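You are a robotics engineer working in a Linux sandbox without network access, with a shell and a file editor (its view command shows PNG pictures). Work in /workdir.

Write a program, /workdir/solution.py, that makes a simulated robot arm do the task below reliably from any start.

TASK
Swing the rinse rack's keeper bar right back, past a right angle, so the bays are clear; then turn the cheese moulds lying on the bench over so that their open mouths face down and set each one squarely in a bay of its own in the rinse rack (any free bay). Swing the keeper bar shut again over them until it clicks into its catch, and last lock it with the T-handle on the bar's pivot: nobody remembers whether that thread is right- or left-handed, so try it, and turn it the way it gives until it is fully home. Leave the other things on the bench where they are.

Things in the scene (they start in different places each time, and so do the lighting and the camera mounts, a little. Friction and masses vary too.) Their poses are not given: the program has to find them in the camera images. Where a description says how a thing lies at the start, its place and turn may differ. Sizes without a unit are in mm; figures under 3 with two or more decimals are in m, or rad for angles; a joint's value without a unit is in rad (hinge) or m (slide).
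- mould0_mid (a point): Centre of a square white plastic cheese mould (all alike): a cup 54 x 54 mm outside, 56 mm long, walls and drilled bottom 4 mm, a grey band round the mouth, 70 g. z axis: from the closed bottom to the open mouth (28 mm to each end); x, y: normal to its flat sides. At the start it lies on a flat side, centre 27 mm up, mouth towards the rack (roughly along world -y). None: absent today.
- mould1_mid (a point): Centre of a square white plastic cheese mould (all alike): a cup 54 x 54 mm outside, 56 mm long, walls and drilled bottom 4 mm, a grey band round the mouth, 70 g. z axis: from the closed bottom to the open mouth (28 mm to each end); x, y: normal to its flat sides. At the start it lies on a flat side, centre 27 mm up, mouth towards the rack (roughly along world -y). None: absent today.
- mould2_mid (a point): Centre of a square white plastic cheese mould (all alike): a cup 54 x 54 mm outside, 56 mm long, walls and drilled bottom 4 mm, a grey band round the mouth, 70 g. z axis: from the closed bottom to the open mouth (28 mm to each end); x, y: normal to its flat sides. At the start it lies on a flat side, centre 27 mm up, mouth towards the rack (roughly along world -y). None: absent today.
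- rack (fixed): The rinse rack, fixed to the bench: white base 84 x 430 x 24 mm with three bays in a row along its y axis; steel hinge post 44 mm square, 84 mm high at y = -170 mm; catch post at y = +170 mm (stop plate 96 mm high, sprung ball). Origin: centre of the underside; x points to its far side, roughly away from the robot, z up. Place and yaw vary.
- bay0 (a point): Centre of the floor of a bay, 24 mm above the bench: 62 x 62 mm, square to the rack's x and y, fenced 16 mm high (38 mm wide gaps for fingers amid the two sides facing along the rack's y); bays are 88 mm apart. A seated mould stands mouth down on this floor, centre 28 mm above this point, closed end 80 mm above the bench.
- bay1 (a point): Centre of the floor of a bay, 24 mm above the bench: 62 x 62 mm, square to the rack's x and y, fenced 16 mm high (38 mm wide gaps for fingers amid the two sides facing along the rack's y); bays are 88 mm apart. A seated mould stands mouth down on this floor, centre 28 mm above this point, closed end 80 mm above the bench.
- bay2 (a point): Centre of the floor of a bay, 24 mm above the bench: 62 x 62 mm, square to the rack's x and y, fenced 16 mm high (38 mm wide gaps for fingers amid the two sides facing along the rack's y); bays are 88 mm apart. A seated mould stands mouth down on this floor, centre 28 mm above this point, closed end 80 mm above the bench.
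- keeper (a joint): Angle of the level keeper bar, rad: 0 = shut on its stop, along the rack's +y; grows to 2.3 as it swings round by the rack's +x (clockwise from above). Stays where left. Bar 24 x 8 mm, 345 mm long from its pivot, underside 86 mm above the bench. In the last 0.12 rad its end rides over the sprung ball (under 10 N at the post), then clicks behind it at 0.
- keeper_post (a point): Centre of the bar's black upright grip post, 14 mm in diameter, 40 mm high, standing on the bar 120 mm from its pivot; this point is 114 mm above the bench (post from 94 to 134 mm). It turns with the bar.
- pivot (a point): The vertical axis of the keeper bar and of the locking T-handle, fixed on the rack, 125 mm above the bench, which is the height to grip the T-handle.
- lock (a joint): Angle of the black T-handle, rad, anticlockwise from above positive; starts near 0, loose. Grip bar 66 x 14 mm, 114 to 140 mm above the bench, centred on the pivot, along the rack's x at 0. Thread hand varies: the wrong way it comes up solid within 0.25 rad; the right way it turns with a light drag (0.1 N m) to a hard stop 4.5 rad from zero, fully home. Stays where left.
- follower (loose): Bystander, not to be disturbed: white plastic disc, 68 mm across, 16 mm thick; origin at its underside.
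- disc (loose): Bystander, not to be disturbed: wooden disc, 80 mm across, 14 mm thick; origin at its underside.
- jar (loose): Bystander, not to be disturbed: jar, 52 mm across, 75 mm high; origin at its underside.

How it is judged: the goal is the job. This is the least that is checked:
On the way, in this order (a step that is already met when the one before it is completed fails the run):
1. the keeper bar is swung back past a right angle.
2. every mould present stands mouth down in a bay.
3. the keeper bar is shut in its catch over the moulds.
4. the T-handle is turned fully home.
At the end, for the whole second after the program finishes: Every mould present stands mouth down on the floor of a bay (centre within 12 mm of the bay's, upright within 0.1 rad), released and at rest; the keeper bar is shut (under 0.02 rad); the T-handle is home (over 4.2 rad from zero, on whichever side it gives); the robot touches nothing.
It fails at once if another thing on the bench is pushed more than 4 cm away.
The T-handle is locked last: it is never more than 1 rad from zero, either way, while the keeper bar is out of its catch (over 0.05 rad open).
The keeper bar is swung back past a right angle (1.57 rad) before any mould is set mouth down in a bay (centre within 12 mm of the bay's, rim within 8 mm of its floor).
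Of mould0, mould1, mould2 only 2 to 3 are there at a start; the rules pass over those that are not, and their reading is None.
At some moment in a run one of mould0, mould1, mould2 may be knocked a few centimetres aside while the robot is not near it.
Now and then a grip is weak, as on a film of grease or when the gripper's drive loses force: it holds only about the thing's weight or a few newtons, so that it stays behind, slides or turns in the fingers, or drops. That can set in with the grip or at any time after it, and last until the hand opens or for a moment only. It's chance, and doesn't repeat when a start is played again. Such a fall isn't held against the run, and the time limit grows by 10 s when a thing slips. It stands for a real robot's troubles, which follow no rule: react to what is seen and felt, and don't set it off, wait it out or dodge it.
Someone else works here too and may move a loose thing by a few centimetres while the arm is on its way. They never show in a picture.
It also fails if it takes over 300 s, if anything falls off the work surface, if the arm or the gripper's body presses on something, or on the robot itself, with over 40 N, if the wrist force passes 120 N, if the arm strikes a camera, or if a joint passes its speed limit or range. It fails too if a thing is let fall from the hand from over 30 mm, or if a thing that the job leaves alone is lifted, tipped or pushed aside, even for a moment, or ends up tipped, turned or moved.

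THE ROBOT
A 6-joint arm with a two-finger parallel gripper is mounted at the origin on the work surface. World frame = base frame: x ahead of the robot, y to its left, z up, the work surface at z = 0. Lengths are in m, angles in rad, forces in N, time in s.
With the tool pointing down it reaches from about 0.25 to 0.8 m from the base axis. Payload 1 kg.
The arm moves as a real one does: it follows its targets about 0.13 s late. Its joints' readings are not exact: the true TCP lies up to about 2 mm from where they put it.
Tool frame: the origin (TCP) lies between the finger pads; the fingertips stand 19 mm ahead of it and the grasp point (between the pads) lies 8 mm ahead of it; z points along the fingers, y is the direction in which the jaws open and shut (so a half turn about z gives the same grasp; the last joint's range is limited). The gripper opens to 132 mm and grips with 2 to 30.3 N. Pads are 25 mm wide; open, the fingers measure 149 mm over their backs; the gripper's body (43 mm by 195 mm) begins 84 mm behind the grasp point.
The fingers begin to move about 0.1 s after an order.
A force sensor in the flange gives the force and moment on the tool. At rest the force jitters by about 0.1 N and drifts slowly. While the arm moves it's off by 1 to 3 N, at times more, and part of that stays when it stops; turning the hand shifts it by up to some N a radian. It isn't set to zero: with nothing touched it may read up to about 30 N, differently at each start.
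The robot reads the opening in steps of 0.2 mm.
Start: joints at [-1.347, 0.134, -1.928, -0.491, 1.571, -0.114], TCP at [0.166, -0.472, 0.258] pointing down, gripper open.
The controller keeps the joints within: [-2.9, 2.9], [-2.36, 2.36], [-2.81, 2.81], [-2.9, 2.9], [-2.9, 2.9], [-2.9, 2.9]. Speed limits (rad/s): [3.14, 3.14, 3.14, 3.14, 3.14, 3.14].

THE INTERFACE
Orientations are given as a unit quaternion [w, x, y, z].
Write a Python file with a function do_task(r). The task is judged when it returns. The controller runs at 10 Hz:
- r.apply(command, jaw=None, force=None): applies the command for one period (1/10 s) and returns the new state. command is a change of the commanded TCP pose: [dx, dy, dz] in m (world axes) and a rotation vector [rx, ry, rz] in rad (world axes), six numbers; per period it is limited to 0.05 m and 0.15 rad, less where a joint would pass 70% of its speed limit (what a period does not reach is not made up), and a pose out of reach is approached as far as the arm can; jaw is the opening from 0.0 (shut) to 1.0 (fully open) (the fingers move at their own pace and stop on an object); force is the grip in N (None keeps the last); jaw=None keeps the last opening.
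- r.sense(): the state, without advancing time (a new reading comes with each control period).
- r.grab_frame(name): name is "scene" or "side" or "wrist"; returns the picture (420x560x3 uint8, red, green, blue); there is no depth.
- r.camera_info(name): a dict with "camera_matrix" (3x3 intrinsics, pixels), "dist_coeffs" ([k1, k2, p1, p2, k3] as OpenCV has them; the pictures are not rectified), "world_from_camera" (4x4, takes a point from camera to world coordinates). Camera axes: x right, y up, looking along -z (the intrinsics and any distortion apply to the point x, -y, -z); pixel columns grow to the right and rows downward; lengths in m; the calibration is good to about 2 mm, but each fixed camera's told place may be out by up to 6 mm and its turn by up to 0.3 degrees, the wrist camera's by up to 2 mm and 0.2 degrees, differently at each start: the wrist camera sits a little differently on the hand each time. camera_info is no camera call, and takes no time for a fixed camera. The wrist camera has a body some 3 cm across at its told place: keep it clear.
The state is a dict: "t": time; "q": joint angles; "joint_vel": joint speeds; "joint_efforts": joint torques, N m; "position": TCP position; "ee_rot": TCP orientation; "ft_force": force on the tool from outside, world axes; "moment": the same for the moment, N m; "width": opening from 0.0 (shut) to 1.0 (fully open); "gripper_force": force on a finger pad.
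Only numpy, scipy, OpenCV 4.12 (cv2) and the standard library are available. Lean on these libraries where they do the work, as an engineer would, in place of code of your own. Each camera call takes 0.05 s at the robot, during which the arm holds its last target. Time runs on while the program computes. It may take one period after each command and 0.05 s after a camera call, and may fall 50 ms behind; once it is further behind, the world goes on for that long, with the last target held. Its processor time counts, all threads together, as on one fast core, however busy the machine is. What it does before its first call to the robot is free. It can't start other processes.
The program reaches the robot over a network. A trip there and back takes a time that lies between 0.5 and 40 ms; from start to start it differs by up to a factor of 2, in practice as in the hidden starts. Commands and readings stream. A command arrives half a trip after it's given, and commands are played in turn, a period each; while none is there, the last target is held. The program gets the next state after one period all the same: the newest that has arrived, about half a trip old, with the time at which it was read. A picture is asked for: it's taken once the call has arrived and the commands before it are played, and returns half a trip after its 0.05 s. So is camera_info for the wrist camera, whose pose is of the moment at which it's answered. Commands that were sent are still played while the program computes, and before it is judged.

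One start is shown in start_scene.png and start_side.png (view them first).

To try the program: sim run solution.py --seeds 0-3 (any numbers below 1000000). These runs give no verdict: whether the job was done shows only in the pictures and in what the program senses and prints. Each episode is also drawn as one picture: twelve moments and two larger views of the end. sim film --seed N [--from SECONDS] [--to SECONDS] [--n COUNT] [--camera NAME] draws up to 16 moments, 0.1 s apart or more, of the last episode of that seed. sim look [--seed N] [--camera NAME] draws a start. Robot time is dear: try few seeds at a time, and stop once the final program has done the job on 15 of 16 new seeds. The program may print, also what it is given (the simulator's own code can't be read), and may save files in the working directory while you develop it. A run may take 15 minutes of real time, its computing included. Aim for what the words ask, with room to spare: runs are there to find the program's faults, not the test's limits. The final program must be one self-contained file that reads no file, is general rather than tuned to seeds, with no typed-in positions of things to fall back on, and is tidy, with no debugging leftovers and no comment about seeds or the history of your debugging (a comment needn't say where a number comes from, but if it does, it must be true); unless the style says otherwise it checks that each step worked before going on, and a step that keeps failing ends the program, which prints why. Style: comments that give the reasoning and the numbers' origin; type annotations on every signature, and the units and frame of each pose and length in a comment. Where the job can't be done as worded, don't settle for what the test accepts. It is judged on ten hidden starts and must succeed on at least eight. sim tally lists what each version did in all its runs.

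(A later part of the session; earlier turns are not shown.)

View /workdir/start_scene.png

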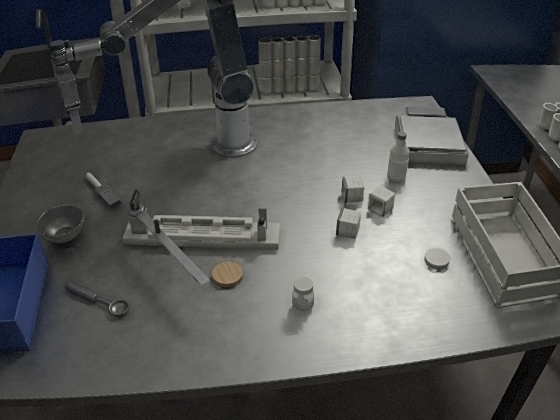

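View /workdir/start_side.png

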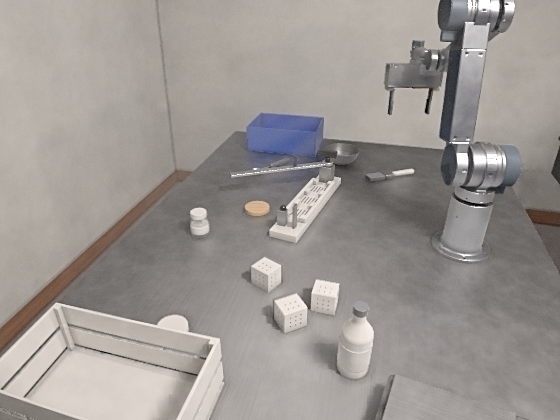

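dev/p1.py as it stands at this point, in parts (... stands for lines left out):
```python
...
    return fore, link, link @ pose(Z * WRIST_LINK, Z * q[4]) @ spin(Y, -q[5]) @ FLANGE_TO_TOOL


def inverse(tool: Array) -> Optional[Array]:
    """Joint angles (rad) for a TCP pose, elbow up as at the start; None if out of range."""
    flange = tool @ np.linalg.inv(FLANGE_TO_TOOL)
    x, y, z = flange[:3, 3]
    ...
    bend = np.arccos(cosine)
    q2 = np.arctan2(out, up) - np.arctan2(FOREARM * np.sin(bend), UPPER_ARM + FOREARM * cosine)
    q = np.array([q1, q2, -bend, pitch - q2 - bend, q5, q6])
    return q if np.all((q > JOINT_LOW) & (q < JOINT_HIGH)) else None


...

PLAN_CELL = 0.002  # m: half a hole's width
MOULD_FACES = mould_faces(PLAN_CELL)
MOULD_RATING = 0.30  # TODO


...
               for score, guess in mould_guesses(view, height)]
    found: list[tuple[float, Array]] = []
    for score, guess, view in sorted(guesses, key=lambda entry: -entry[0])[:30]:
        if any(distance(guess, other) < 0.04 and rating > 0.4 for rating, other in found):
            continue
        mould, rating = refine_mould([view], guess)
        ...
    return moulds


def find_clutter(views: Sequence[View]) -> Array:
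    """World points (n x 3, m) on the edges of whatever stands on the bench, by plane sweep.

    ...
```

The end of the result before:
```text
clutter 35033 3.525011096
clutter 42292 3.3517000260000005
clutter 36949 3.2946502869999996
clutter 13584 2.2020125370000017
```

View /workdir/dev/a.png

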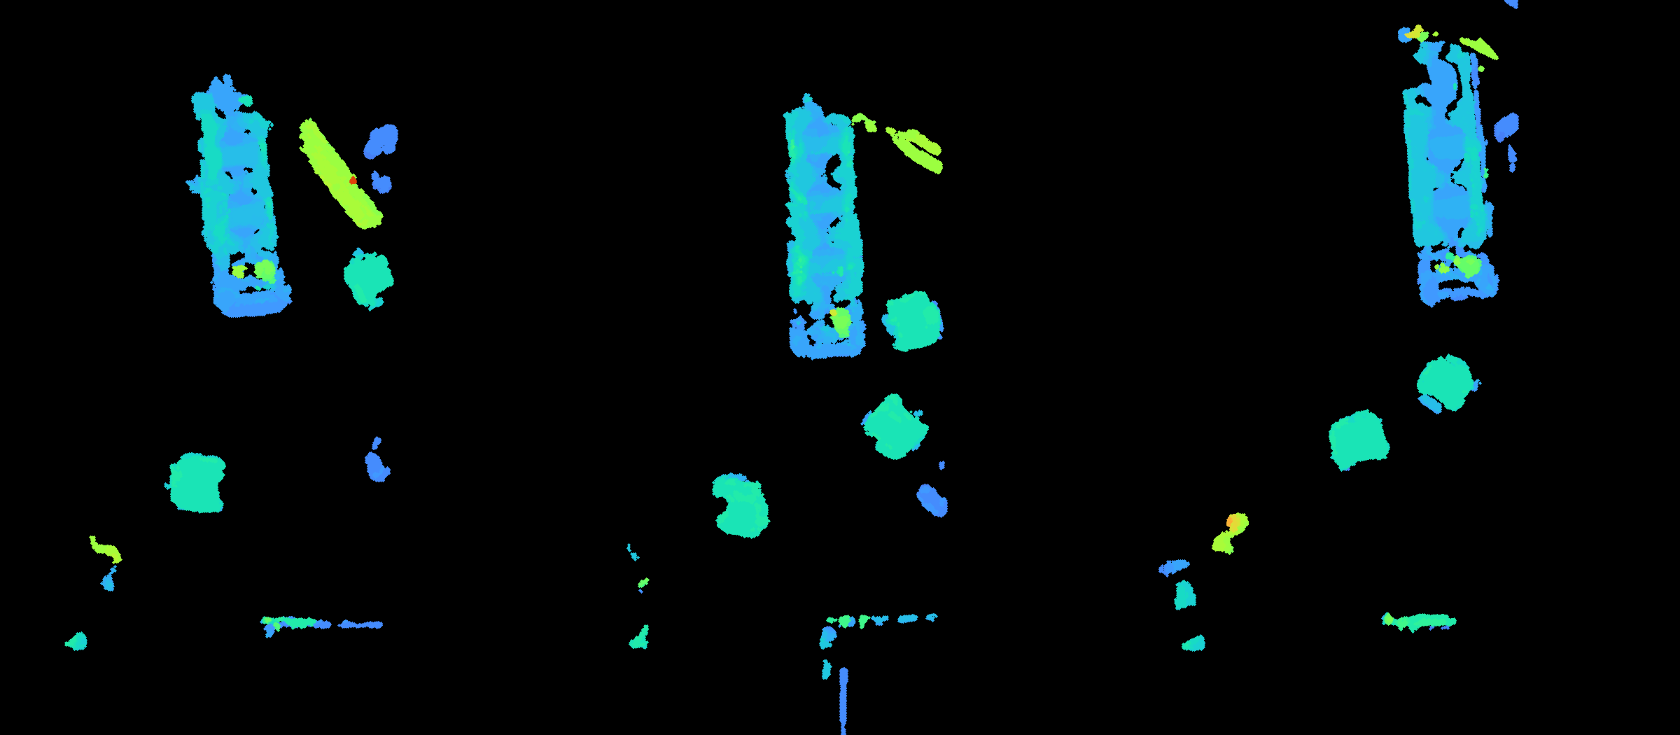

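```bash
cd /workdir; python3 - <<'E'
s=open('dev/p1.py').read()
a=s.index("def find_clutter")
s=s[:a]+'''def sweep(view: View, own: Array, others: Sequence[tuple[View, Array]]) -> Array:
    """World points (n x 3, m) above the bench in one view, by plane-sweep stereo.

    own and the others' images are half-size detail images. Carried over by way of a level
    plane, two pictures agree only where there is a surface at that plane's height.
    """
    heights = np.arange(0, 0.22, 0.006)
    halve = np.diag([0.5, 0.5, 1])
    floor = 0.012**2  # about the noise: keeps blank surfaces from matching
    power = blur(own**2, 2) + floor
    agreement = np.empty((len(heights), len(others), *own.shape), np.float32)
    for level, height in enumerate(heights):
        plane = np.array([[1, 0, 0], [0, 1, 0], [0, 0, height], [0, 0, 1]])
        to_plane = np.linalg.inv(halve @ view.projection() @ plane)
        for index, (other, image) in enumerate(others):
            moved = cv2.warpPerspective(image, halve @ other.projection() @ plane @ to_plane,
                                        own.shape[::-1],
                                        flags=cv2.INTER_LINEAR | cv2.WARP_INVERSE_MAP)
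            agreement[level, index] = blur(own * moved, 2) / np.sqrt(
                power * (blur(moved**2, 2) + floor))
    # Two of the others must agree, and clearly better than they do at bench level.
    second = np.max([np.minimum(agreement[:, a], agreement[:, b])
                     for a, b in itertools.combinations(range(len(others)), 2)], 0)
    solid = second.max(0) > np.maximum(0.65, second[0] + 0.25)
    rows, columns = np.nonzero(cv2.erode(solid.astype(np.uint8), np.ones((2, 2))))
    rays = (np.c_[2 * columns, 2 * rows, np.ones(len(rows))]
            @ np.linalg.inv(view.projection()[:, :3]).T)
    eye = view.camera[:3, 3]
    return eye + rays * ((heights[second.argmax(0)[rows, columns]] - eye[2]) / rays[:, 2])[:, None]


def find_clutter(views: Sequence[View]) -> Array:
    """World points (n x 3, m), 8 mm apart, on the edges of whatever stands on the bench."""
    small = [(view, view.detail(1.2, 6)[::2, ::2].copy()) for view in views]
    clouds = [sweep(view, own, sorted(small, key=lambda entry: distance(
        entry[0].camera, view.camera))[1:4]) for view, own in small]
    # A point counts only if another view's sweep has one within 6 mm of it.
    points = np.vstack([cloud[cKDTree(np.vstack(clouds[:k] + clouds[k + 1:])).query(
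        cloud, distance_upper_bound=0.006)[0] < np.inf] for k, cloud in enumerate(clouds)])
    return np.unique(np.round(points / 0.008), axis=0) * 0.008


def find_in_hand(view: View, expected: Array) -> Optional[Array]:
    """Pose of the held mould in the tool frame, or None if it cannot be made out.

    Between flat pads it can only slide in their plane and turn about the jaw axis.
    """
    axes = view.tool[:3, :3]
    spread = (0.002, 0.001, 0.002, 0, 0.04, 0)
    mould, rating = fit([view], MOULD_MODEL, view.tool @ expected, spread, axes)
    if rating < SURE_RATING:
        slides = np.array([(x, 0, z, 0, 0, 0) for x in np.arange(-0.036, 0.037, 0.003)
                           for z in np.arange(-0.03, 0.046, 0.003)])
        guesses = []
        for angle in np.arange(-np.pi, np.pi, 0.1):
            start = displaced(view.tool @ expected, np.r_[0, 0, 0, Y * angle][None], axes)[0]
            poses = displaced(start, slides, axes)
            ratings = scorer([view], MOULD_MODEL, start, 0.003)(poses)
            guesses.append((ratings.max(), poses[ratings.argmax()]))
        for _, guess in sorted(guesses, key=lambda entry: -entry[0])[:6]:
            mould, rating = max((mould, rating), fit([view], MOULD_MODEL, guess, spread, axes),
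                                key=lambda entry: entry[1])
    DEBUG.append(('hand', round(rating, 2), (difference(expected, np.linalg.inv(view.tool) @ mould) * 1e3).round(1)))
    if rating < MOULD_RATING:
        return None
    held = np.linalg.inv(view.tool) @ mould
    held[1, 3] = 0  # the jaws centre it
    return held

'''
s=s.replace("MOULD_RATING = 0.30  # TODO","# In trial pictures moulds rated 0.5 or more, and the best look-alikes in the clutter 0.25.\nMOULD_RATING, SURE_RATING = 0.30, 0.42").replace("rating > 0.4 for","rating > SURE_RATING for")
open('dev/p1.py','w').write(s)
E
cat > dev/p2.py <<'E'

# ------------------------------------------------------------------------------------ planning

def block(low: Sequence[float], high: Sequence[float]) -> Array:
    """Points at most 7 mm apart on the surface of the box between two corners (m)."""
    lines = [np.linspace(a, b, int(np.ceil((b - a) / 0.007)) + 1) for a, b in zip(low, high)]
    grid = np.array(list(itertools.product(*lines)))
    return grid[np.any(np.isclose(grid, low) | np.isclose(grid, high), axis=1)]


def box_distance(points: Array, centre: Array, half: Array) -> Array:
    """Signed distance (m) of points from a box, all in the same frame."""
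    outside = np.abs(points - centre) - half
    return np.linalg.norm(np.maximum(outside, 0), axis=1) + np.minimum(outside.max(1), 0)


FENCE_TOP = BAY_FLOOR + FENCE_HEIGHT
# The catch post's outline is measured. The T-handle is a disc, as it may stand at any angle.
RACK_POINTS = np.vstack(
    [block((-0.042, -0.215, BAY_FLOOR), (0.042, 0.215, BAY_FLOOR)),
     block((-0.022, -0.192, 0.05), (0.022, -0.148, 0.114)),
     block((-0.022, 0.160, 0.04), (0.034, 0.180, 0.096))]
    + [carry(hinge(np.eye(4), angle), block((-0.033, 0, 0.114), (0.033, 0, 0.140)))
       for angle in np.arange(0, np.pi, 0.3)]
    + [block((x, -0.139, FENCE_TOP), (x + 0.011, 0.139, FENCE_TOP)) for x in (-0.042, 0.031)]
    + [block((x, y - 0.013, FENCE_TOP), (x + 0.012, y + 0.013, FENCE_TOP))
       for x in (-0.031, 0.019) for y in (-0.132, -0.044, 0.044, 0.132)])
KEEPER_POINTS = np.vstack([block((-0.012, 0, 0.086), (0.012, 0.345, 0.094)),
                           block((-0.007, 0.113, 0.094), (0.007, 0.127, 0.134))])
MOULD_POINTS = block(-MOULD_HALF, MOULD_HALF)

HOVER = 0.06  # m above a grasp: the fingertips are then clear of the mould's top
DROP = 0.035  # m above a resting place, where the last look is taken: well clear of the fence
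PUT_OPENING = 0.074  # m: 10 mm clear of the mould, and 15 mm of one in the next bay


@dataclass
class Grasp:
    """A way to take a mould: the mould's pose in the tool frame, and the opening (m) to use."""
    held: Array
    opening: float


class Scene:
    """What has been seen on the bench, and the reach and clearance tests that go with it."""

    def __init__(self, rack: Array, camera: Array) -> None:
        """rack is the rack's world pose; camera is the wrist camera's place (m, tool frame)."""
        self.rack = rack
        self.camera = camera
        self.keeper = 0.0  # rad
        self.moulds: list[Array] = []  # world poses; the one being handled is left out
        self.clutter = np.empty((0, 3))  # world points (m) on things that are not modelled

    def seat(self, bay: int) -> Array:
        """Pose of a mould standing mouth down in a bay."""
        return self.rack @ pose((0, BAY_Y[bay], BAY_FLOOR + MOULD_HALF[2]), X * np.pi)

    def seated(self, mould: Array) -> bool:
        """Whether a mould stands on a bay's floor: within the fence's 4 mm of play plus the
        camera's error, and far from the 0.3 rad lean of one that has its rim on the fence."""
        return mould[2, 2] < -np.cos(0.1) and any(
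            distance(mould, self.seat(bay)) < 0.008 for bay in range(3))

    def free_bays(self) -> list[int]:
        """Empty bays, best first: far from the bench first, so that no mould is carried over
        another, but the cramped bay beside the hinge only if it is needed."""
        free = [bay for bay in range(3) if all(
            np.linalg.norm((mould - self.seat(bay))[:2, 3]) > 0.065 for mould in self.moulds)]
        return sorted(free, key=lambda bay: bay == 0 and len(self.moulds) < 2)

    def fixtures(self) -> Array:
        """World points (m) on the rack, its keeper and the moulds."""
        return np.vstack([carry(self.rack, RACK_POINTS),
                          carry(hinge(self.rack, -self.keeper), KEEPER_POINTS)]
                         + [carry(mould, MOULD_POINTS) for mould in self.moulds])

    def set_clutter(self, points: Array) -> None:
        """Keep those stereo points (world, m) that are not on a modelled thing."""
        # Stereo smears an edge by some 15 mm, hence the generous distance.
        self.clutter = points[cKDTree(self.fixtures()).query(points)[0] > 0.025]

    def room(self, tools: Sequence[Array], opening: float, held: Optional[Array] = None) -> float:
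        """Least clearance (m) beyond the safety margins at these TCP poses; negative if too
        tight or out of reach. held is the pose (tool frame) of a mould to be kept clear too."""
        joints = [inverse(tool) for tool in tools]
        if any(q is None for q in joints):
            return -1.0
        fixtures = self.fixtures()
        points = np.vstack([fixtures, self.clutter])
        # Tall clutter gets 15 mm extra, as stereo finds only parts of its outline.
        padding = np.r_[np.zeros(len(fixtures)), 0.015 * (self.clutter[:, 2] > 0.03)]
        least = 1.0
        for q in joints:
            fore, link, tool = forward(q)
            left, right, body = hand_boxes(opening)
            # Frame, box centre, half sizes, margin. The arm's girths are generous estimates.
            parts = [(tool, *left, 0.002), (tool, *right, 0.002), (tool, *body, 0.008),
                     (tool, self.camera, np.full(3, 0.015), 0.010),
                     (tool, -Z * 0.195, np.array([0.032, 0.032, 0.045]), 0.010),
                     (link, Z * WRIST_LINK / 2, np.array([0.04, 0.06, 0.11]), 0.010),
                     (fore, Z * FOREARM / 2, np.array([0.04, 0.08, FOREARM / 2]), 0.010)]
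            if held is not None:
                parts.append((tool @ held, np.zeros(3), MOULD_HALF, 0.010))
            for frame, centre, half, margin in parts:
                # 16 mm off the bench keeps above the discs, whether stereo saw them or not.
                lowest = carry(frame, corners(centre, half))[:, 2].min()
                least = min(least, lowest - (0.014 + margin))
                near = points[:, 2] > lowest - 0.05
                if near.any():
                    local = carry(np.linalg.inv(frame), points[near])
                    least = min(least, (box_distance(local, centre, half)
                                        - padding[near]).min() - margin)
            if least < -0.005:
                break
        return least

    def grasps(self, mould: Array) -> Iterator[Grasp]:
        """Clear grasps of a mould, best first.

        A quarter turn about the jaw axis is best split evenly, the hand leaning 45 degrees one
        way to pick and the other way to put, so that lean comes first. Gripping over the mouth
        and the closed end is a last resort for a mould whose sides are hemmed in.
        """
        balance = carry(mould, -0.004 * Z)  # centre of mass of the walls plus the bottom
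        for axes, opening, rise, lean in itertools.product(
                ((0, 1), (2,)), (0.090, 0.074, 0.064), (0.008, 0.015),
                (0.785, 0.68, 0.89, 0.55, 0.3, 0.0)):
            for axis, flip, side in itertools.product(axes, (1, -1), (1, -1) if lean else (1,)):
                jaw = mould[:3, axis] * flip
                if abs(jaw[2]) > 0.72:
                    continue
                up = (Z - jaw * jaw[2]) / np.sqrt(1 - jaw[2]**2)
                tool = np.eye(4)
                tool[:3, :3] = np.c_[np.cross(jaw, -up), jaw, -up]
                # Gripping above the centre keeps the fingertips over the discs and the fences.
                tool[:3, 3] = (mould[:3, 3] if axis == 2 else balance) + up * rise
                tool = tool @ spin(Y, lean * side) @ pose(-Z * GRASP_AHEAD)
                if self.room([tool, raised(tool, HOVER / 2), raised(tool, HOVER)], opening) > 0:
                    yield Grasp(np.linalg.inv(tool) @ mould, opening)

    def put(self, held: Array, place: Array, slack: float = 0.0) -> Optional[Array]:
        """TCP pose that sets a held mould (tool frame) at a world pose, with any side ahead.

        slack (m) eats into the margins: a mould already in the hand may have shifted a little.
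        """
        for quarter in range(4):
            tool = place @ spin(Z, quarter * np.pi / 2) @ np.linalg.inv(held)
            if tool[2, 2] < -0.4 and self.room([tool, raised(tool, HOVER)], PUT_OPENING) > -slack:
                return tool
        return None

    def put_in_bay(self, held: Array, slack: float = 0.0) -> Optional[Array]:
        """TCP pose that seats a held mould (tool frame) in the best bay that it can reach."""
        tools = (self.put(held, self.seat(bay), slack) for bay in self.free_bays())
        return next((tool for tool in tools if tool is not None), None)

    def direct_grasp(self, mould: Array) -> Optional[Grasp]:
        """The best grasp that takes a mould straight to a bay, if there is one."""
        return next((grasp for grasp in itertools.islice(self.grasps(mould), 30)
                     if self.put_in_bay(grasp.held) is not None), None)

    def open_spots(self, near: Array) -> Array:
        """World x, y (m) of places on the bench with room all round, nearest to a pose first."""
        grid = np.array(list(itertools.product(np.arange(0.32, 0.65, 0.03),
                                               np.arange(-0.10, 0.46, 0.03))))
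        space = cKDTree(np.vstack([self.fixtures(), self.clutter])[:, :2]).query(grid)[0]
        # Up to 130 mm of room is worth a longer way, for the hand has to lean over there.
        cost = np.linalg.norm(grid - near[:2, 3], axis=1) - 3 * np.minimum(space, 0.13)
        return np.array([grid[k] for k in np.argsort(cost) if space[k] > 0.065]).reshape(-1, 2)

    def put_on_bench(self, held: Array, near: Array, slack: float = 0.0) -> Optional[Array]:
        """TCP pose that sets a held mould (tool frame) on the bench near a pose, lying so that
        a second grasp can take it straight to a bay."""
        for spot in self.open_spots(near)[:16:2]:
            for offset in (0.0, -0.5, 0.5):
                turn = Z * (np.arctan2(self.rack[1, 0], self.rack[0, 0]) + offset)
                for place in (pose((*spot, MOULD_HALF[2]), turn) @ spin(X, np.pi),
                              pose((*spot, MOULD_HALF[0]), turn) @ spin(X, np.pi / 2)):
                    tool = self.put(held, place, slack)
                    if tool is not None and self.direct_grasp(place) is not None:
                        return tool
        return None

    def route(self, start: Array, goal: Array, opening: float,
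              held: Optional[Array]) -> tuple[Array, Array]:
        """The two TCP poses between which to cross: above start and goal, as low as is clear."""
        for height in np.arange(min(start[2, 3], goal[2, 3]), 0.42, 0.02):
            ends = [raised(end, max(0.0, height - end[2, 3])) for end in (start, goal)]
            first, last = (inverse(end) for end in ends)
            if first is not None and last is not None and self.room(
                    [forward(q)[2] for q in np.linspace(first, last, 16)], opening, held) > -0.002:
                return ends[0], ends[1]
        raise TaskError("there is no clear way for the arm to its next place")


def raised(frame: Array, height: float) -> Array:
    """A world pose moved straight up by height (m)."""
    return pose(Z * height) @ frame


# -------------------------------------------------------------------------------------- motion

PERIOD = 0.1  # s
Check = Callable[[], bool]


class Arm:
    """Moves, grips and looks, keeping track of the commanded TCP pose."""

    def __init__(self, robot: Any) -> None:
        """Waits for the arm to come to rest at its start."""
        self.robot = robot
        self.state = robot.sense()
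        self.target = self.tool()
        self.camera_error = np.zeros(3)  # m, tool frame: the camera's true place less its told one
        self.wait(3)
        self.settle()

    def tool(self) -> Array:
        """The measured TCP pose."""
        return pose(self.state["position"],
                    Rotation.from_quat(np.roll(self.state["ee_rot"], -1)).as_rotvec())

    def opening(self) -> float:
        """The measured gap between the jaws (m)."""
        return self.state["width"] * FULL_OPENING

    def wrench(self) -> Array:
        """Force (N) and moment (N m) on the tool, world axes, including the sensor's offset."""
        return np.r_[self.state["ft_force"], self.state["moment"]]

    def step(self, goal: Array) -> None:
        """Command a nearby TCP pose for one period."""
        self.state = self.robot.apply(difference(self.target, goal))
        self.target = goal

    def wait(self, periods: int) -> Array:
        """Hold still for some periods; returns the mean wrench (N, N m) over them."""
        wrenches = []
        for _ in range(periods):
            self.step(self.target)
            wrenches.append(self.wrench())
        return np.mean(wrenches, 0)

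    def settle(self) -> None:
        """Wait for rest. Later moves then start from the measured pose, which cancels the sag."""
        self.wait(2)
        for _ in range(10):
            if np.abs(self.state["joint_vel"]).max() < 0.012:
                break
            self.wait(1)
        self.target = self.tool()

    def follow(self, path: Callable[[float], Array], speed: float, stop: Optional[Check]) -> bool:
        """Ease along path(0..1) of TCP poses at up to speed (m/s); False if stop() ended it."""
        poses = [path(share) for share in np.linspace(0, 1, 9)]
        steps = np.array([difference(a, b) for a, b in zip(poses, poses[1:])]) * 8
        length, turn = (np.linalg.norm(part, axis=1).max() for part in np.hsplit(steps, 2))
        # The cosine's peak rate is pi/2 times its mean; 1.2 rad/s is inside the limit of 1.5 on
        # the commands. The square root holds the acceleration of short moves to 1.2 m/s^2.
        duration = max(np.pi / 2 * max(length / speed, turn / 1.2), 2 * np.sqrt(length), PERIOD)
        count = int(np.ceil(duration / PERIOD))
        for index in range(1, count + 1):
            self.step(path((1 - np.cos(np.pi * index / count)) / 2))
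            if stop is not None and stop():
                return False
        return True

    def line(self, goal: Array, speed: float = 0.25, stop: Optional[Check] = None) -> bool:
        """Move the TCP straight to a pose at up to speed (m/s); False if stop() ended it."""
        start, change = self.target, difference(self.target, goal)
        return np.abs(change).max() < 1e-5 or self.follow(
            lambda share: displaced(start, change[None] * share, np.eye(3))[0], speed, stop)

    def swing(self, goal: Array, speed: float = 0.4, stop: Optional[Check] = None) -> bool:
        """Like line, but straight in joint space, so that no joint can leave its range."""
        first, last = inverse(self.target, 0.05), inverse(goal)
        if first is None or last is None:
            raise TaskError(f"the pose at {goal[:3, 3].round(3)} is out of the arm's reach")
        return self.follow(lambda share: forward(first + (last - first) * share)[2], speed, stop)

    def lower(self, depth: float, speed: float, limit: float, offset: Array) -> bool:
        """Go down by depth (m) at speed (m/s); True if the force passed offset by limit (N)."""
        count = max(1, int(np.ceil(depth / speed / PERIOD)))
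        for _ in range(count):
            self.step(raised(self.target, -depth / count))
            if np.linalg.norm((self.wrench() - offset)[:3]) > limit:
                self.step(raised(self.tool(), 0.0005))  # take back what the arm still lags by
                return True
        return False

    def jaws(self, opening: float, force: float = 30.0, wait: bool = True) -> None:
        """Order an opening (m) and a grip (N); unless told not to, wait until the jaws stop."""
        self.state = self.robot.apply(np.zeros(6), jaw=opening / FULL_OPENING, force=force)
        if wait:
            self.wait(2)
            for _ in range(25):
                before = self.opening()
                self.wait(1)
                if abs(self.opening() - before) < 0.0003:
                    break

    def look(self) -> View:
        """Come to rest and take a wrist picture."""
        self.settle()
        view = View(self.robot.grab_frame("wrist"), self.robot.camera_info("wrist"),
                    self.tool(), self.opening())
        view.camera[:3, 3] += view.tool[:3, :3] @ self.camera_error
        return view


# ---------------------------------------------------------------------------------------- task

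LOOK_HEIGHT = 0.30  # m, TCP: over everything on the bench, with a hole still 3 pixels across
# TCP x, y (m) of the stops from which the bench is searched: the arm's reach ahead and to its
# left, where the moulds' mouths point from. The zigzag gives stereo baselines in both axes.
SURVEY = ((0.60, -0.12), (0.67, -0.05), (0.61, 0.03), (0.67, 0.11), (0.60, 0.19), (0.63, 0.28),
          (0.55, 0.34), (0.55, 0.44), (0.46, 0.47), (0.42, 0.56), (0.34, 0.52), (0.26, 0.56),
          (0.27, 0.46), (0.36, 0.41), (0.36, 0.30), (0.45, 0.25), (0.42, 0.12), (0.45, -0.05))
ON_BENCH = (0.055,)  # m: height of a mould's top face
ANYWHERE = (0.055, 0.068, 0.080, 0.095)  # m: also leaning, on a bay's floor, or on its fence
KEEPER_OPEN = 2.15  # rad: close to its stop at 2.3, which leaves the hand room at the first bay
KEEPER_SHUT = 0.015  # rad: the most that still counts as caught
LOCK_HOME = 4.5  # rad


class Job:
    """The steps of the task, each with its check."""

    def __init__(self, robot: Any) -> None:
        """Finds the rack, on which every step depends."""
        self.arm = Arm(robot)
        self.scene = self.locate_rack()
        self.count = 0  # moulds on the bench today

    def say(self, message: str) -> None:
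        """Print a message with the time."""
        print(f"{self.arm.state['t']:6.1f} s  {message}")

    def travel(self, goal: Array, held: Optional[Array] = None) -> bool:
        """Go to a TCP pose by a clear way; False if a held mould (tool frame) was lost."""
        arm = self.arm
        stop = None if held is None else self.empty_handed
        up, over = self.scene.route(arm.target, goal, arm.opening(), held)
        return (arm.line(up, stop=stop) and arm.swing(over, 0.4 if held is None else 0.3, stop)
                and arm.line(goal, stop=stop))

    def look_from(self, x: float, y: float) -> View:
        """A picture with the hand upright and open over world x, y (m), or as near as it gets."""
        reach = np.clip(np.hypot(x, y), 0.33, 0.72) / np.hypot(x, y)
        self.arm.jaws(FULL_OPENING, wait=False)
        self.travel(pointing_down((x * reach, y * reach, LOOK_HEIGHT)))
        return self.arm.look()

    # The rack

    def locate_rack(self) -> Scene:
        """Find the rack, and from it the error in the wrist camera's told place.

        That error turns with the hand and the rack does not, so views with the hand turned
        three ways tell the two apart.
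        """
        arm, views = self.arm, []
        for y in (-0.15, 0.03):
            arm.swing(pointing_down((0.52, y, LOOK_HEIGHT)))
            views.append(arm.look())
        rack, rating = find_rack(views)
        if rating < 0.4:  # it rated about 0.7 in trial pictures
            raise TaskError("the rack was not found")
        rows, seen, yaws = [], [], []
        for yaw in (1.4, 0.0, -1.4):
            arm.swing(pointing_down((rack[0, 3], rack[1, 3], 0.24), yaw))
            view = arm.look()
            found, rating = fit([view], RACK_MODEL, rack, (0.002, 0.002, 0.002, 0, 0, 0.005))
            if rating < 0.4:
                raise TaskError("the rack was not where it was first seen")
            # As seen = true x, y (its z is 0) less the camera's error.
            rows.append(np.c_[np.eye(3)[:, :2], -view.tool[:3, :3]])
            seen.append(found[:3, 3])
            yaws.append(np.arctan2(found[1, 0], found[0, 0]))
        solution = np.linalg.lstsq(np.vstack(rows), np.concatenate(seen), rcond=None)[0]
        arm.camera_error = solution[2:]
        DEBUG.append(('cal', (solution * 1e3).round(1), ((np.vstack(rows) @ solution - np.concatenate(seen)) * 1e3).round(1), np.round(yaws, 4)))
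        return Scene(pose((*solution[:2], 0), Z * np.mean(yaws)),
                     (np.linalg.inv(view.tool) @ view.camera)[:3, 3])

    # The keeper

    def on_post(self, angle: float) -> Array:
        """TCP pose on the grip post at a keeper angle (rad), the pads square to its travel."""
        # At this height the fingertips are 13 mm above the bar.
        return hinge(self.scene.rack, -angle) @ pointing_down((0, POST_RADIUS, 0.126), np.pi / 2)

    def read_keeper(self, expected: float) -> float:
        """Measure the keeper's angle (rad), looking down where its post is expected."""
        self.arm.jaws(FULL_OPENING, wait=False)
        for height in (0.14, 0.22):
            self.travel(raised(self.on_post(expected), height))
            angle, rating = find_angle([self.arm.look()], KEEPER_MODEL, self.scene.rack,
                                       -np.arange(-0.05, 2.36, 0.003))
            DEBUG.append(('keeper', angle, rating))
            if rating > 0.12:
                self.scene.keeper = -angle
                return -angle
        raise TaskError("the keeper bar cannot be made out")

    def reach_down(self, goal: Array) -> bool:
        """From above, lower the open hand to a TCP pose; False, and back up, if it met anything."""
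        arm = self.arm
        arm.settle()
        above = raised(goal, arm.target[2, 3] - goal[2, 3])
        arm.line(above)
        if arm.lower(above[2, 3] - goal[2, 3], 0.05, 10.0, arm.wait(1)):
            self.say("the hand met something on its way down")
            arm.line(above)
            return False
        return True

    def move_keeper(self, goal: float) -> None:
        """Take the grip post, swing the keeper to an angle (rad; 0 presses it home), let go."""
        arm, angle = self.arm, self.scene.keeper
        arm.jaws(0.05, wait=False)
        arm.line(raised(self.on_post(angle), 0.04))
        if not self.reach_down(self.on_post(angle)):
            return
        arm.settle()
        offset = arm.wait(2)
        # A light grip lets the post slide across the pads if the arc is a little off centre.
        arm.jaws(0.0, 12.0)

        def resistance() -> float:
            """Force (N) along the post's travel."""
            return abs((arm.wrench() - offset)[:3] @ arm.target[:3, 1])

        end = goal if goal else min(angle, 0.15)  # the ball begins at 0.12
        free = arm.follow(lambda share: self.on_post(angle + (end - angle) * share), 0.12,
                          lambda: resistance() > 20)
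        if free and not goal:
            # Creep over the ball, which takes under 10 N, until the stop pushes back harder.
            for creep in np.arange(end, -0.04, -0.008):
                arm.step(self.on_post(creep))
                if resistance() > (12 if creep < 0.02 else 20):
                    break
        arm.step(arm.tool())
        arm.jaws(0.04)
        arm.line(raised(arm.target, 0.05))

    def set_keeper(self, goal: float, tolerance: float) -> None:
        """Bring the keeper to an angle, as seen afterwards to within tolerance (both rad)."""
        self.read_keeper(self.scene.keeper)
        for _ in range(4):
            self.move_keeper(goal)
            angle = self.read_keeper(goal)
            self.say(f"the keeper stands at {angle:.3f} rad")
            if abs(angle - goal) < tolerance:
                return
        raise TaskError(f"the keeper bar will not go to {goal} rad")

    # The moulds

    def survey(self) -> None:
        """Count and locate the moulds, and map everything else that stands on the bench."""
        views = [self.look_from(x, y) for x, y in SURVEY]
        self.scene.moulds = find_moulds(views, ON_BENCH)
        self.scene.set_clutter(find_clutter(views))
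        if len(self.scene.moulds) > 3 or self.moved_during(views):
            self.scene.moulds = find_moulds([self.look_from(x, y) for x, y in SURVEY[-2::-3]], ON_BENCH)
        self.count = len(self.scene.moulds)
        self.say(f"found {self.count} moulds")
        if self.count not in (2, 3):
            raise TaskError("there should be 2 or 3 moulds on the bench")

    def moved_during(self, views: Sequence[View]) -> bool:
        """Whether two of the moulds are so close that they may be one, seen before and after."""
        return any(distance(a, b) < 0.07 for a, b in itertools.combinations(self.scene.moulds, 2))

    def search(self, near: Array) -> None:
        """Find the moulds that are unaccounted for: first round a pose, then everywhere."""
        x, y = near[:2, 3]
        for stops in (((x + 0.03, y - 0.05), (x - 0.03, y + 0.06)), SURVEY[::2]):
            views = [self.look_from(*stop) for stop in stops]
            found = find_moulds(views, ANYWHERE)
            # A mould that was plainly in view and has not been found again is no longer there.
            self.scene.moulds = found + [
                mould for mould in self.scene.moulds
                if all(distance(mould, other) > 0.045 for other in found)
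                and not any(view.shows(carry(mould, MOULD_POINTS)).all() for view in views)]
            if len(self.scene.moulds) >= self.count:
                self.count = max(self.count, min(len(self.scene.moulds), 3))
                return
        raise TaskError("a mould is lost")

    def choose(self) -> tuple[Array, Grasp]:
        """Take the next mould out of the scene's list; returns its pose and how to grasp it."""
        scene, moulds = self.scene, self.scene.moulds
        loose = sorted((mould for mould in moulds if not scene.seated(mould)),
                       key=lambda mould: distance(mould, scene.rack))

        def regrasp(mould: Array) -> Optional[Grasp]:
            """A grasp that leads to a better place on the bench."""
            return next((grasp for grasp in scene.grasps(mould)
                         if scene.put_on_bench(grasp.held, mould) is not None), None)

        for planner, mould in itertools.product((scene.direct_grasp, regrasp), loose):
            scene.moulds = [other for other in moulds if other is not mould]
            grasp = planner(mould)
            if grasp is not None:
                return mould, grasp
        raise TaskError("no loose mould can be reached without touching something else")

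    def empty_handed(self) -> bool:
        """Whether the shut jaws are closer than a mould is wide."""
        return self.arm.opening() < 0.048

    def pick(self, mould: Array, grasp: Grasp) -> Optional[Array]:
        """Grip a mould; returns its pose in the tool frame, or None with the scene updated."""
        arm, scene = self.arm, self.scene
        from_mould = np.linalg.inv(grasp.held)
        arm.jaws(grasp.opening, wait=False)
        scene.moulds.append(mould)
        self.travel(raised(mould @ from_mould, HOVER))
        scene.moulds.pop()
        # It may have been moved since it was last seen, so look from above and again when there.
        seen, rating = refine_mould([arm.look()], mould)
        DEBUG.append(('hover', round(rating, 2), (difference(mould, seen) * 1e3).round(1)))
        if rating > SURE_RATING and distance(seen, mould) > 0.006:
            scene.moulds.append(seen)
            return None
        if rating > MOULD_RATING and self.reach_down(seen @ from_mould):
            there, rating = refine_mould([arm.look()], seen)
            DEBUG.append(('there', round(rating, 2), (difference(seen, there) * 1e3).round(1)))
            if rating > MOULD_RATING and distance(there, seen) < 0.006:
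                arm.jaws(0.0)
                if not self.empty_handed() and arm.opening() < 0.060:
                    return grasp.held
                arm.jaws(grasp.opening)
            arm.line(raised(arm.target, HOVER))
        self.say("the mould is not where it was")
        self.search(mould)
        return None

    def set_down(self, goal: Array, held: Array) -> bool:
        """From above, lower a held mould (tool frame) to a TCP pose until it rests there.

        False, with the mould lifted again, if it lands on something well above that.
        """
        arm = self.arm
        above = raised(goal, DROP)
        arm.line(above)
        arm.settle()
        offset = arm.wait(1)
        # Slow where the rim passes the top of the fence and where it meets the floor; it may go
        # 4 mm further than planned, twice the arm's error.
        for height, speed in ((FENCE_HEIGHT + 0.004, 0.04), (FENCE_HEIGHT - 0.004, 0.012),
                              (0.004, 0.03), (-0.004, 0.010)):
            if arm.lower(arm.target[2, 3] - goal[2, 3] - height, speed, 6.0, offset):
                break
        DEBUG.append(('set', round(arm.tool()[2, 3] - goal[2, 3], 4), (arm.wrench() - offset).round(2)))
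        if arm.tool()[2, 3] - goal[2, 3] < 0.007:
            return True
        arm.line(above)
        return False

    def deliver(self, held: Array) -> None:
        """Lift the gripped mould (tool frame), carry it to a bay or a better place on the bench,
        and let go. It is looked at in the hand before and after every carry."""
        arm, scene = self.arm, self.scene
        # If the rim lands on the fence, try beside that (m, rack frame); across the rack first,
        # as the jaws centre the mould along it.
        nudges = iter(((0.004, 0), (-0.004, 0), (0, 0.004), (0, -0.004), (0.007, 0), (-0.007, 0)))
        nudge = np.zeros(3)
        arm.line(raised(arm.target, DROP), 0.12)
        for _ in range(12):
            seen = None if self.empty_handed() else find_in_hand(arm.look(), held)
            if seen is None or self.empty_handed():
                break
            change = difference(held, seen)
            if np.linalg.norm(change[:3]) > 0.002 or np.linalg.norm(change[3:]) > 0.04:
                self.say("the mould has shifted in the hand")
                held = seen
            goal = scene.put_in_bay(held, 0.003)
            if goal is None:
                goal = scene.put_on_bench(held, arm.target, 0.003)
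            if goal is None:
                break
            goal = pose(scene.rack[:3, :3] @ nudge) @ goal
            way = difference(arm.target, raised(goal, DROP))
            if np.linalg.norm(way[:3]) > 0.012 or np.linalg.norm(way[3:]) > 0.1:
                self.travel(raised(goal, DROP), held)
            elif self.set_down(goal, held):
                self.release(arm.tool() @ held)
                return
            else:
                self.say("the mould landed too high")
                nudge = np.r_[next(nudges, (0, 0)), 0]
        where = arm.tool() @ held
        if self.empty_handed():
            self.say("the mould slipped out of the hand")
        else:
            self.say("the mould is put back to be taken afresh")
            where = self.put_back(held)
        self.search(where)

    def put_back(self, held: Array) -> Array:
        """Lower whatever the hand holds onto open bench by feel; returns the TCP pose there."""
        arm = self.arm
        for spot in self.scene.open_spots(arm.target):
            goal = arm.target.copy()
            goal[:3, 3] = (*spot, 0.042)
            if self.scene.room([goal, raised(goal, HOVER)], PUT_OPENING) > -0.002:
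                break
        else:
            raise TaskError("there is nowhere to put the mould back")
        if self.travel(raised(goal, HOVER), held):
            arm.settle()
            arm.lower(HOVER, 0.02, 6.0, arm.wait(1))
            arm.jaws(PUT_OPENING)
            arm.line(raised(arm.target, HOVER))
        return arm.target

    def release(self, expected: Array) -> None:
        """Let go of a mould that should now rest at this world pose, and see that it does."""
        arm = self.arm
        arm.jaws(PUT_OPENING)
        arm.line(raised(arm.target, HOVER), 0.15)
        mould, rating = refine_mould([arm.look()], expected)
        DEBUG.append(('released', round(rating, 2), (difference(expected, mould) * 1e3).round(1)))
        if rating > MOULD_RATING and distance(mould, expected) < 0.006:
            self.scene.moulds.append(expected)
            self.say("set a mould in a bay" if self.scene.seated(expected)
                     else "set a mould down to grasp it another way")
        else:
            self.search(expected)

    def fill_rack(self) -> None:
        """Seat the moulds, until a look from above shows all of them in their bays."""
        scene = self.scene
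        for _ in range(16):
            if all(scene.seated(mould) for mould in scene.moulds):
                self.search(scene.rack)
                if all(scene.seated(mould) for mould in scene.moulds):
                    self.say(f"all {len(scene.moulds)} moulds are seated")
                    return
            held = self.pick(*self.choose())
            if held is not None:
                self.deliver(held)
        raise TaskError("the moulds could not all be seated")

    # The lock

    def on_handle(self, angle: float) -> Array:
        """TCP pose that grips the T-handle at a lock angle (rad), or half a turn from it."""
        # At this height the fingertips reach 2 mm short of the grip bar's underside.
        return hinge(self.scene.rack, angle) @ pointing_down((0, 0, 0.135))

    def read_lock(self, expected: float) -> float:
        """From above it, measure the lock angle (rad) to within a quarter turn of expected."""
        angle, rating = find_angle([self.arm.look()], HANDLE_MODEL, self.scene.rack,
                                   expected + np.arange(-np.pi / 2, np.pi / 2, 0.01))
        DEBUG.append(('lock', expected, angle, rating))
        if rating < 0.2:
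            raise TaskError("the T-handle cannot be made out")
        return angle

    def stroke(self, angle: float, way: int) -> tuple[float, bool]:
        """Turn the T-handle from a lock angle (rad) one way (+1 or -1) as far as one grip goes.

        Returns the angle that the hand reached, and whether the handle came up solid.
        """
        arm = self.arm
        # Of the grips half a turn apart, take the one that leaves joint 6 the most travel;
        # that joint runs backwards as the hand turns anticlockwise.
        joint6 = inverse(self.on_handle(0.0))[5] - angle
        shift = min((np.pi * k for k in range(-3, 4) if abs(joint6 - np.pi * k) < 2.5),
                    key=lambda turn: way * turn)
        end = angle + way * (2.6 + way * (joint6 - shift))
        arm.swing(raised(self.on_handle(angle + shift), 0.04))
        if not self.reach_down(self.on_handle(angle + shift)):
            return angle, False
        arm.settle()
        offset = arm.wait(2)
        arm.jaws(0.0)
        grip, give, solid = arm.opening(), np.zeros(3), False
        while way * (end - angle) > 0 and abs(angle) < LOCK_HOME + 0.3:
            # Slowly wherever a stop may come: within 0.25 rad of zero, and near home.
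            angle += way * PERIOD * (0.9 if 0.35 < way * angle < LOCK_HOME - 0.4 else 0.25)
            # The hand yields sideways to a force beyond the sensor's drift, for its axis is
            # never quite on the pivot.
            side = (arm.wrench() - offset)[:3] * (1, 1, 0)
            give += side * 4e-5 * max(0.0, 1 - 8.0 / (np.linalg.norm(side) + 1e-6))
            arm.step(pose(give) @ self.on_handle(angle + shift))
            # The drag is 0.1 N m, and the pads can bear 0.75 (30 N over their 25 mm).
            solid = -way * (arm.wrench() - offset)[5] > 0.4
            if solid or arm.opening() > grip + 0.004:  # prised open: the grip is weak
                break
        if solid:
            arm.step(arm.tool())
        arm.wait(2)
        arm.jaws(0.06)
        arm.line(raised(arm.target, 0.05))
        return angle, solid

    def lock(self) -> None:
        """Find the way the T-handle gives and turn it to its stop, checking by eye each time."""
        self.arm.jaws(0.06, wait=False)
        self.travel(raised(self.on_handle(0.0), 0.05))
        angle, way = self.read_lock(0.0), -1
        for _ in range(8):
            reached, solid = self.stroke(angle, way)
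            angle = self.read_lock(reached)
            self.say(f"the T-handle stands at {angle:.2f} rad" + (", solid" if solid else ""))
            if solid and abs(angle) > LOCK_HOME - 0.15:
                return
            if abs(angle) < 0.35:  # it has not passed the place of the wrong way's stop
                way = -way
        raise TaskError("the T-handle will not go home")

    def run(self) -> None:
        """Do the steps in order, and end with the hand clear of everything."""
        self.scene.keeper = 1.0  # only to aim the first look: the middle of its range
        self.set_keeper(KEEPER_OPEN, 0.15)
        self.survey()
        self.fill_rack()
        self.set_keeper(0.0, KEEPER_SHUT)
        self.lock()
        self.say("done")


def do_task(r: Any) -> None:
    """Entry point: does the job, or prints why it stopped."""
    try:
        Job(r).run()
    except TaskError as error:
        print(f"stopped: {error}")
E
python3 - <<'E'
s=open('/workdir/dev/p1.py').read()
s=s.replace('''def inverse(tool: Array) -> Optional[Array]:
    """Joint angles (rad) for a TCP pose, elbow up as at the start; None if out of range."""''','''def inverse(tool: Array, slack: float = 0.0) -> Optional[Array]:
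    """Joint angles (rad) for a TCP pose, elbow up; None if over slack (rad) out of range."""''').replace("(q > JOINT_LOW) & (q < JOINT_HIGH)","(q > JOINT_LOW - slack) & (q < JOINT_HIGH + slack)")
open('/workdir/dev/work.py','w').write(s+open('/workdir/dev/p2.py').read().replace("joints = [inverse(tool) for tool in tools]","joints = [inverse(tool, slack) for tool in tools]").replace("held: Optional[Array] = None) -> float:","held: Optional[Array] = None,\n             slack: float = 0.0) -> float:").replace("first, last = (inverse(end) for end in ends)","first, last = (inverse(end, 0.05) for end in ends)").replace("16)], opening, held) > -0.002","16)], opening, held, 0.05) > -0.002").replace("inverse(self.target, 0.05), inverse(goal)","inverse(self.target, 0.05), inverse(goal, 0.05)"))
E
cat > dev/rec.py <<'E'

class _D(list):
    def append(self, x): print('      ', *x) if isinstance(x[0], str) else (x[1] > 0.24 and print('         cand', *x))
DEBUG = _D()
_do = do_task
def do_task(r):
    import pickle, traceback, os
    log, fr, jobs = [], [], []
    class W:
        def sense(s): return r.sense()
        def apply(s, c, jaw=None, force=None):
            st = r.apply(c, jaw=jaw, force=force); log.append(dict(st, cmd=c)); return st
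        def grab_frame(s, n): s.im = r.grab_frame(n); return s.im
        def camera_info(s, n):
            i = r.camera_info(n); fr.append((n, s.im, i, log[-1])); return i
    oi = Job.__init__
    def init(self, rb): jobs.append(self); oi(self, rb)
    Job.__init__ = init
    try: _do(W())
    except Exception: print(traceback.format_exc())
    finally:
        Job.__init__ = oi
        sc = getattr(jobs[0], 'scene', None)
        name = '/workdir/dev/data/run_%d.pkl' % int(r.camera_info('scene')['world_from_camera'][0][3] * 1e6)
        print(name)
        pickle.dump((log, fr, sc and dict(sc.__dict__), jobs[0].arm.camera_error), open(name, 'wb'))
E
cat dev/work.py dev/rec.py > dev/try.py; time sim run dev/try.py --seeds 7
```

```text
seed 7: ran (156.12 s, 12.62 s of it while the program computed)
  peaks (forces smoothed over 0.04 s; joint_speed as a share of its limit): {'wrist_N': 22.61, 'joint_speed': 0.48}; upsets: ['mould0 knocked at 33.3 s']
  printed:
           cal [ 4.413e+02 -7.930e+01 -1.000e-01 -8.000e-01  4.000e-01] [-0.  -0.1 -0.9  0.1  0.   0.2 -0.1  0.   0.7] [-0.1071 -0.1097 -0.1068]
           keeper -0.5530000000000005 0.3349169517049984
           keeper -2.113000000000002 0.3128439066361408
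      22.3 s  the keeper stands at 2.113 rad
             cand 0.58 0.65 [0.3413 0.3648 0.027 ] [ 0.32 -0.95  0.  ]
             cand 0.54 0.59 [0.3885 0.3885 0.027 ] [ 0.1 -1.   0. ]
             cand 0.54 0.59 [0.6354 0.0961 0.027 ] [-0.4  -0.92 -0.  ]
             cand 0.58 0.58 [0.3406 0.3638 0.027 ] [ 0.32 -0.95 -0.  ]
             cand 0.54 0.59 [0.6353 0.0961 0.027 ] [-0.4  -0.92 -0.  ]
      55.7 s  found 2 moulds
           hover 0.62 [  0.4  -0.2   0.   -0.   -0.  -10.5]
           there 0.65 [-0.1 -0.2  0.  -0.  -0.   9.8]
           hand 0.65 [ 0.7 -0.6 -0.5  0.   9.1 -0. ]
           hand 0.66 [ 0.7 -0.5 -0.2 -0.  17.4 -0. ]
           set -0.0003 [-1.58  1.68  8.54  0.13  1.29 -0.19]
           released 0.38 [  1.1  -0.1  -0.4 -28.2 -25.7  11.3]
      72.3 s  set a mould in a bay
           hover 0.47 [-0.   1.2  0.   0.   0.  12.9]
           there 0.31 [-1.9  2.3  0.   0.   0.  49.2]
           hand 0.36 [ 1.2900e+01  1.1000e+00 -1.5100e+01 -0.0000e+00 -1.3176e+03  0.0000e+00]
      80.0 s  the mould has shifted in the hand
           hand 0.36 [  1.    1.   -2.8  -0.  -10.2   0. ]
      83.4 s  the mould has shifted in the hand
           set 0.0015 [-1.26  0.24  8.11  0.09  1.29  0.04]
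           released 0.29 [  -6.8   -1.5    5.2  -19.2 -183.6   52.5]
             cand 0.57 0.63 [0.3234 0.3519 0.027 ] [ 0.99 -0.11  0.  ]
             cand 0.4 0.27 [0.3298 0.3576 0.0611] [-0.07  0.02  1.  ]
           hover 0.48 [-0.5  1.2  0.   0.  -0.   7.9]
           there 0.35 [ 1.2 -0.1  0.  -0.  -0.   5.9]
           hand 0.43 [ 1.1000e+01  7.0000e-01 -1.7900e+01 -0.0000e+00 -1.4432e+03  0.0000e+00]
      97.0 s  the mould has shifted in the hand
           hand 0.39 [ 0.6  1.1 -0.7 -0.  15.6 -0. ]
           set 0.0163 [-3.04  2.33  9.56 -1.12  0.51 -0.45]
     103.5 s  the mould landed too high
           hand 0.36 [ 0.6  0.1  0.2 -0.  41.7 -0. ]
     103.8 s  the mould has shifted in the hand
           hand 0.36 [ 1.8  0.1 -0.5 -0.  43.2  0. ]
     107.0 s  the mould has shifted in the hand
           set 0.0026 [-1.62 -0.02 10.19 -1.28  0.31 -0.25]
           released 0.26 [  0.7  -6.5   6.7 134.8  16.1  15.7]
             cand 0.53 0.63 [0.3207 0.2027 0.027 ] [ 0.12  0.99 -0.  ]
             cand 0.46 0.39 [ 0.4604 -0.1     0.027 ] [ 0.99 -0.11  0.  ]
             cand 0.41 0.41 [ 0.4608 -0.09    0.042 ] [ 1.   -0.07  0.05]
           hover 0.29 [  1.    7.3   1.2 -45.4  69.2 -46.2]
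     118.8 s  the mould is not where it was
             cand 0.43 0.44 [ 0.4441 -0.0809  0.0528] [ 0.99 -0.11 -0.03]
           hover 0.25 [  3.9   0.7  -5.7  10.9 -89.2 -41.2]
     123.9 s  the mould is not where it was
             cand 0.4 0.55 [ 0.4264 -0.0809  0.0392] [-0.99  0.11 -0.03]
             cand 0.39 0.25 [ 0.4403 -0.1354  0.0661] [-0.01  0.08  1.  ]
           hover 0.33 [  2.9   1.5  -0.6 -29.9 -90.   67.5]
           there 0.43 [  0.9  -1.8   4.5  -9.2 -53.6  19.6]
           hand 0.43 [ -1.5  -0.9  -1.    0.  -45.2  -0. ]
     133.0 s  the mould has shifted in the hand
           hand 0.65 [ 4.7000e+00 -8.0000e-01 -7.1000e+00  0.0000e+00  1.5592e+03  0.0000e+00]
     137.7 s  the mould has shifted in the hand
           hand 0.62 [ -0.4  -0.9  -0.8   0.  -34.   -0. ]
           set -0.0023 [-0.79  0.33  0.41  0.01  0.15  0.  ]
           released 0.39 [  1.4   0.3   0.6 -14.9 -23.   11. ]
     146.9 s  set a mould in a bay
           hover 0.45 [-1.1  0.5  0.  -0.  -0.  23. ]
           there 0.31 [ -1.7  -3.1   0.    0.    0.  -85.4]
           hand 0.34 [ 1.3800e+01  1.1000e+00 -1.4300e+01  0.0000e+00 -1.2776e+03 -0.0000e+00]
     152.9 s  the mould has shifted in the hand
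           hand 0.31 [ 1.7  0.5 -2.6 -0.   6.9  0. ]
     154.1 s  the mould has shifted in the hand
     154.1 s  the mould is put back to be taken afresh
    stopped: there is nowhere to put the mould back
    /workdir/dev/data/run_1620454.pkl
seed 7 drawn, picture: /workdir/pics/film_11_7.png
1 run

real	1m34.925s
user	0m0.024s
sys	0m0.009s
```

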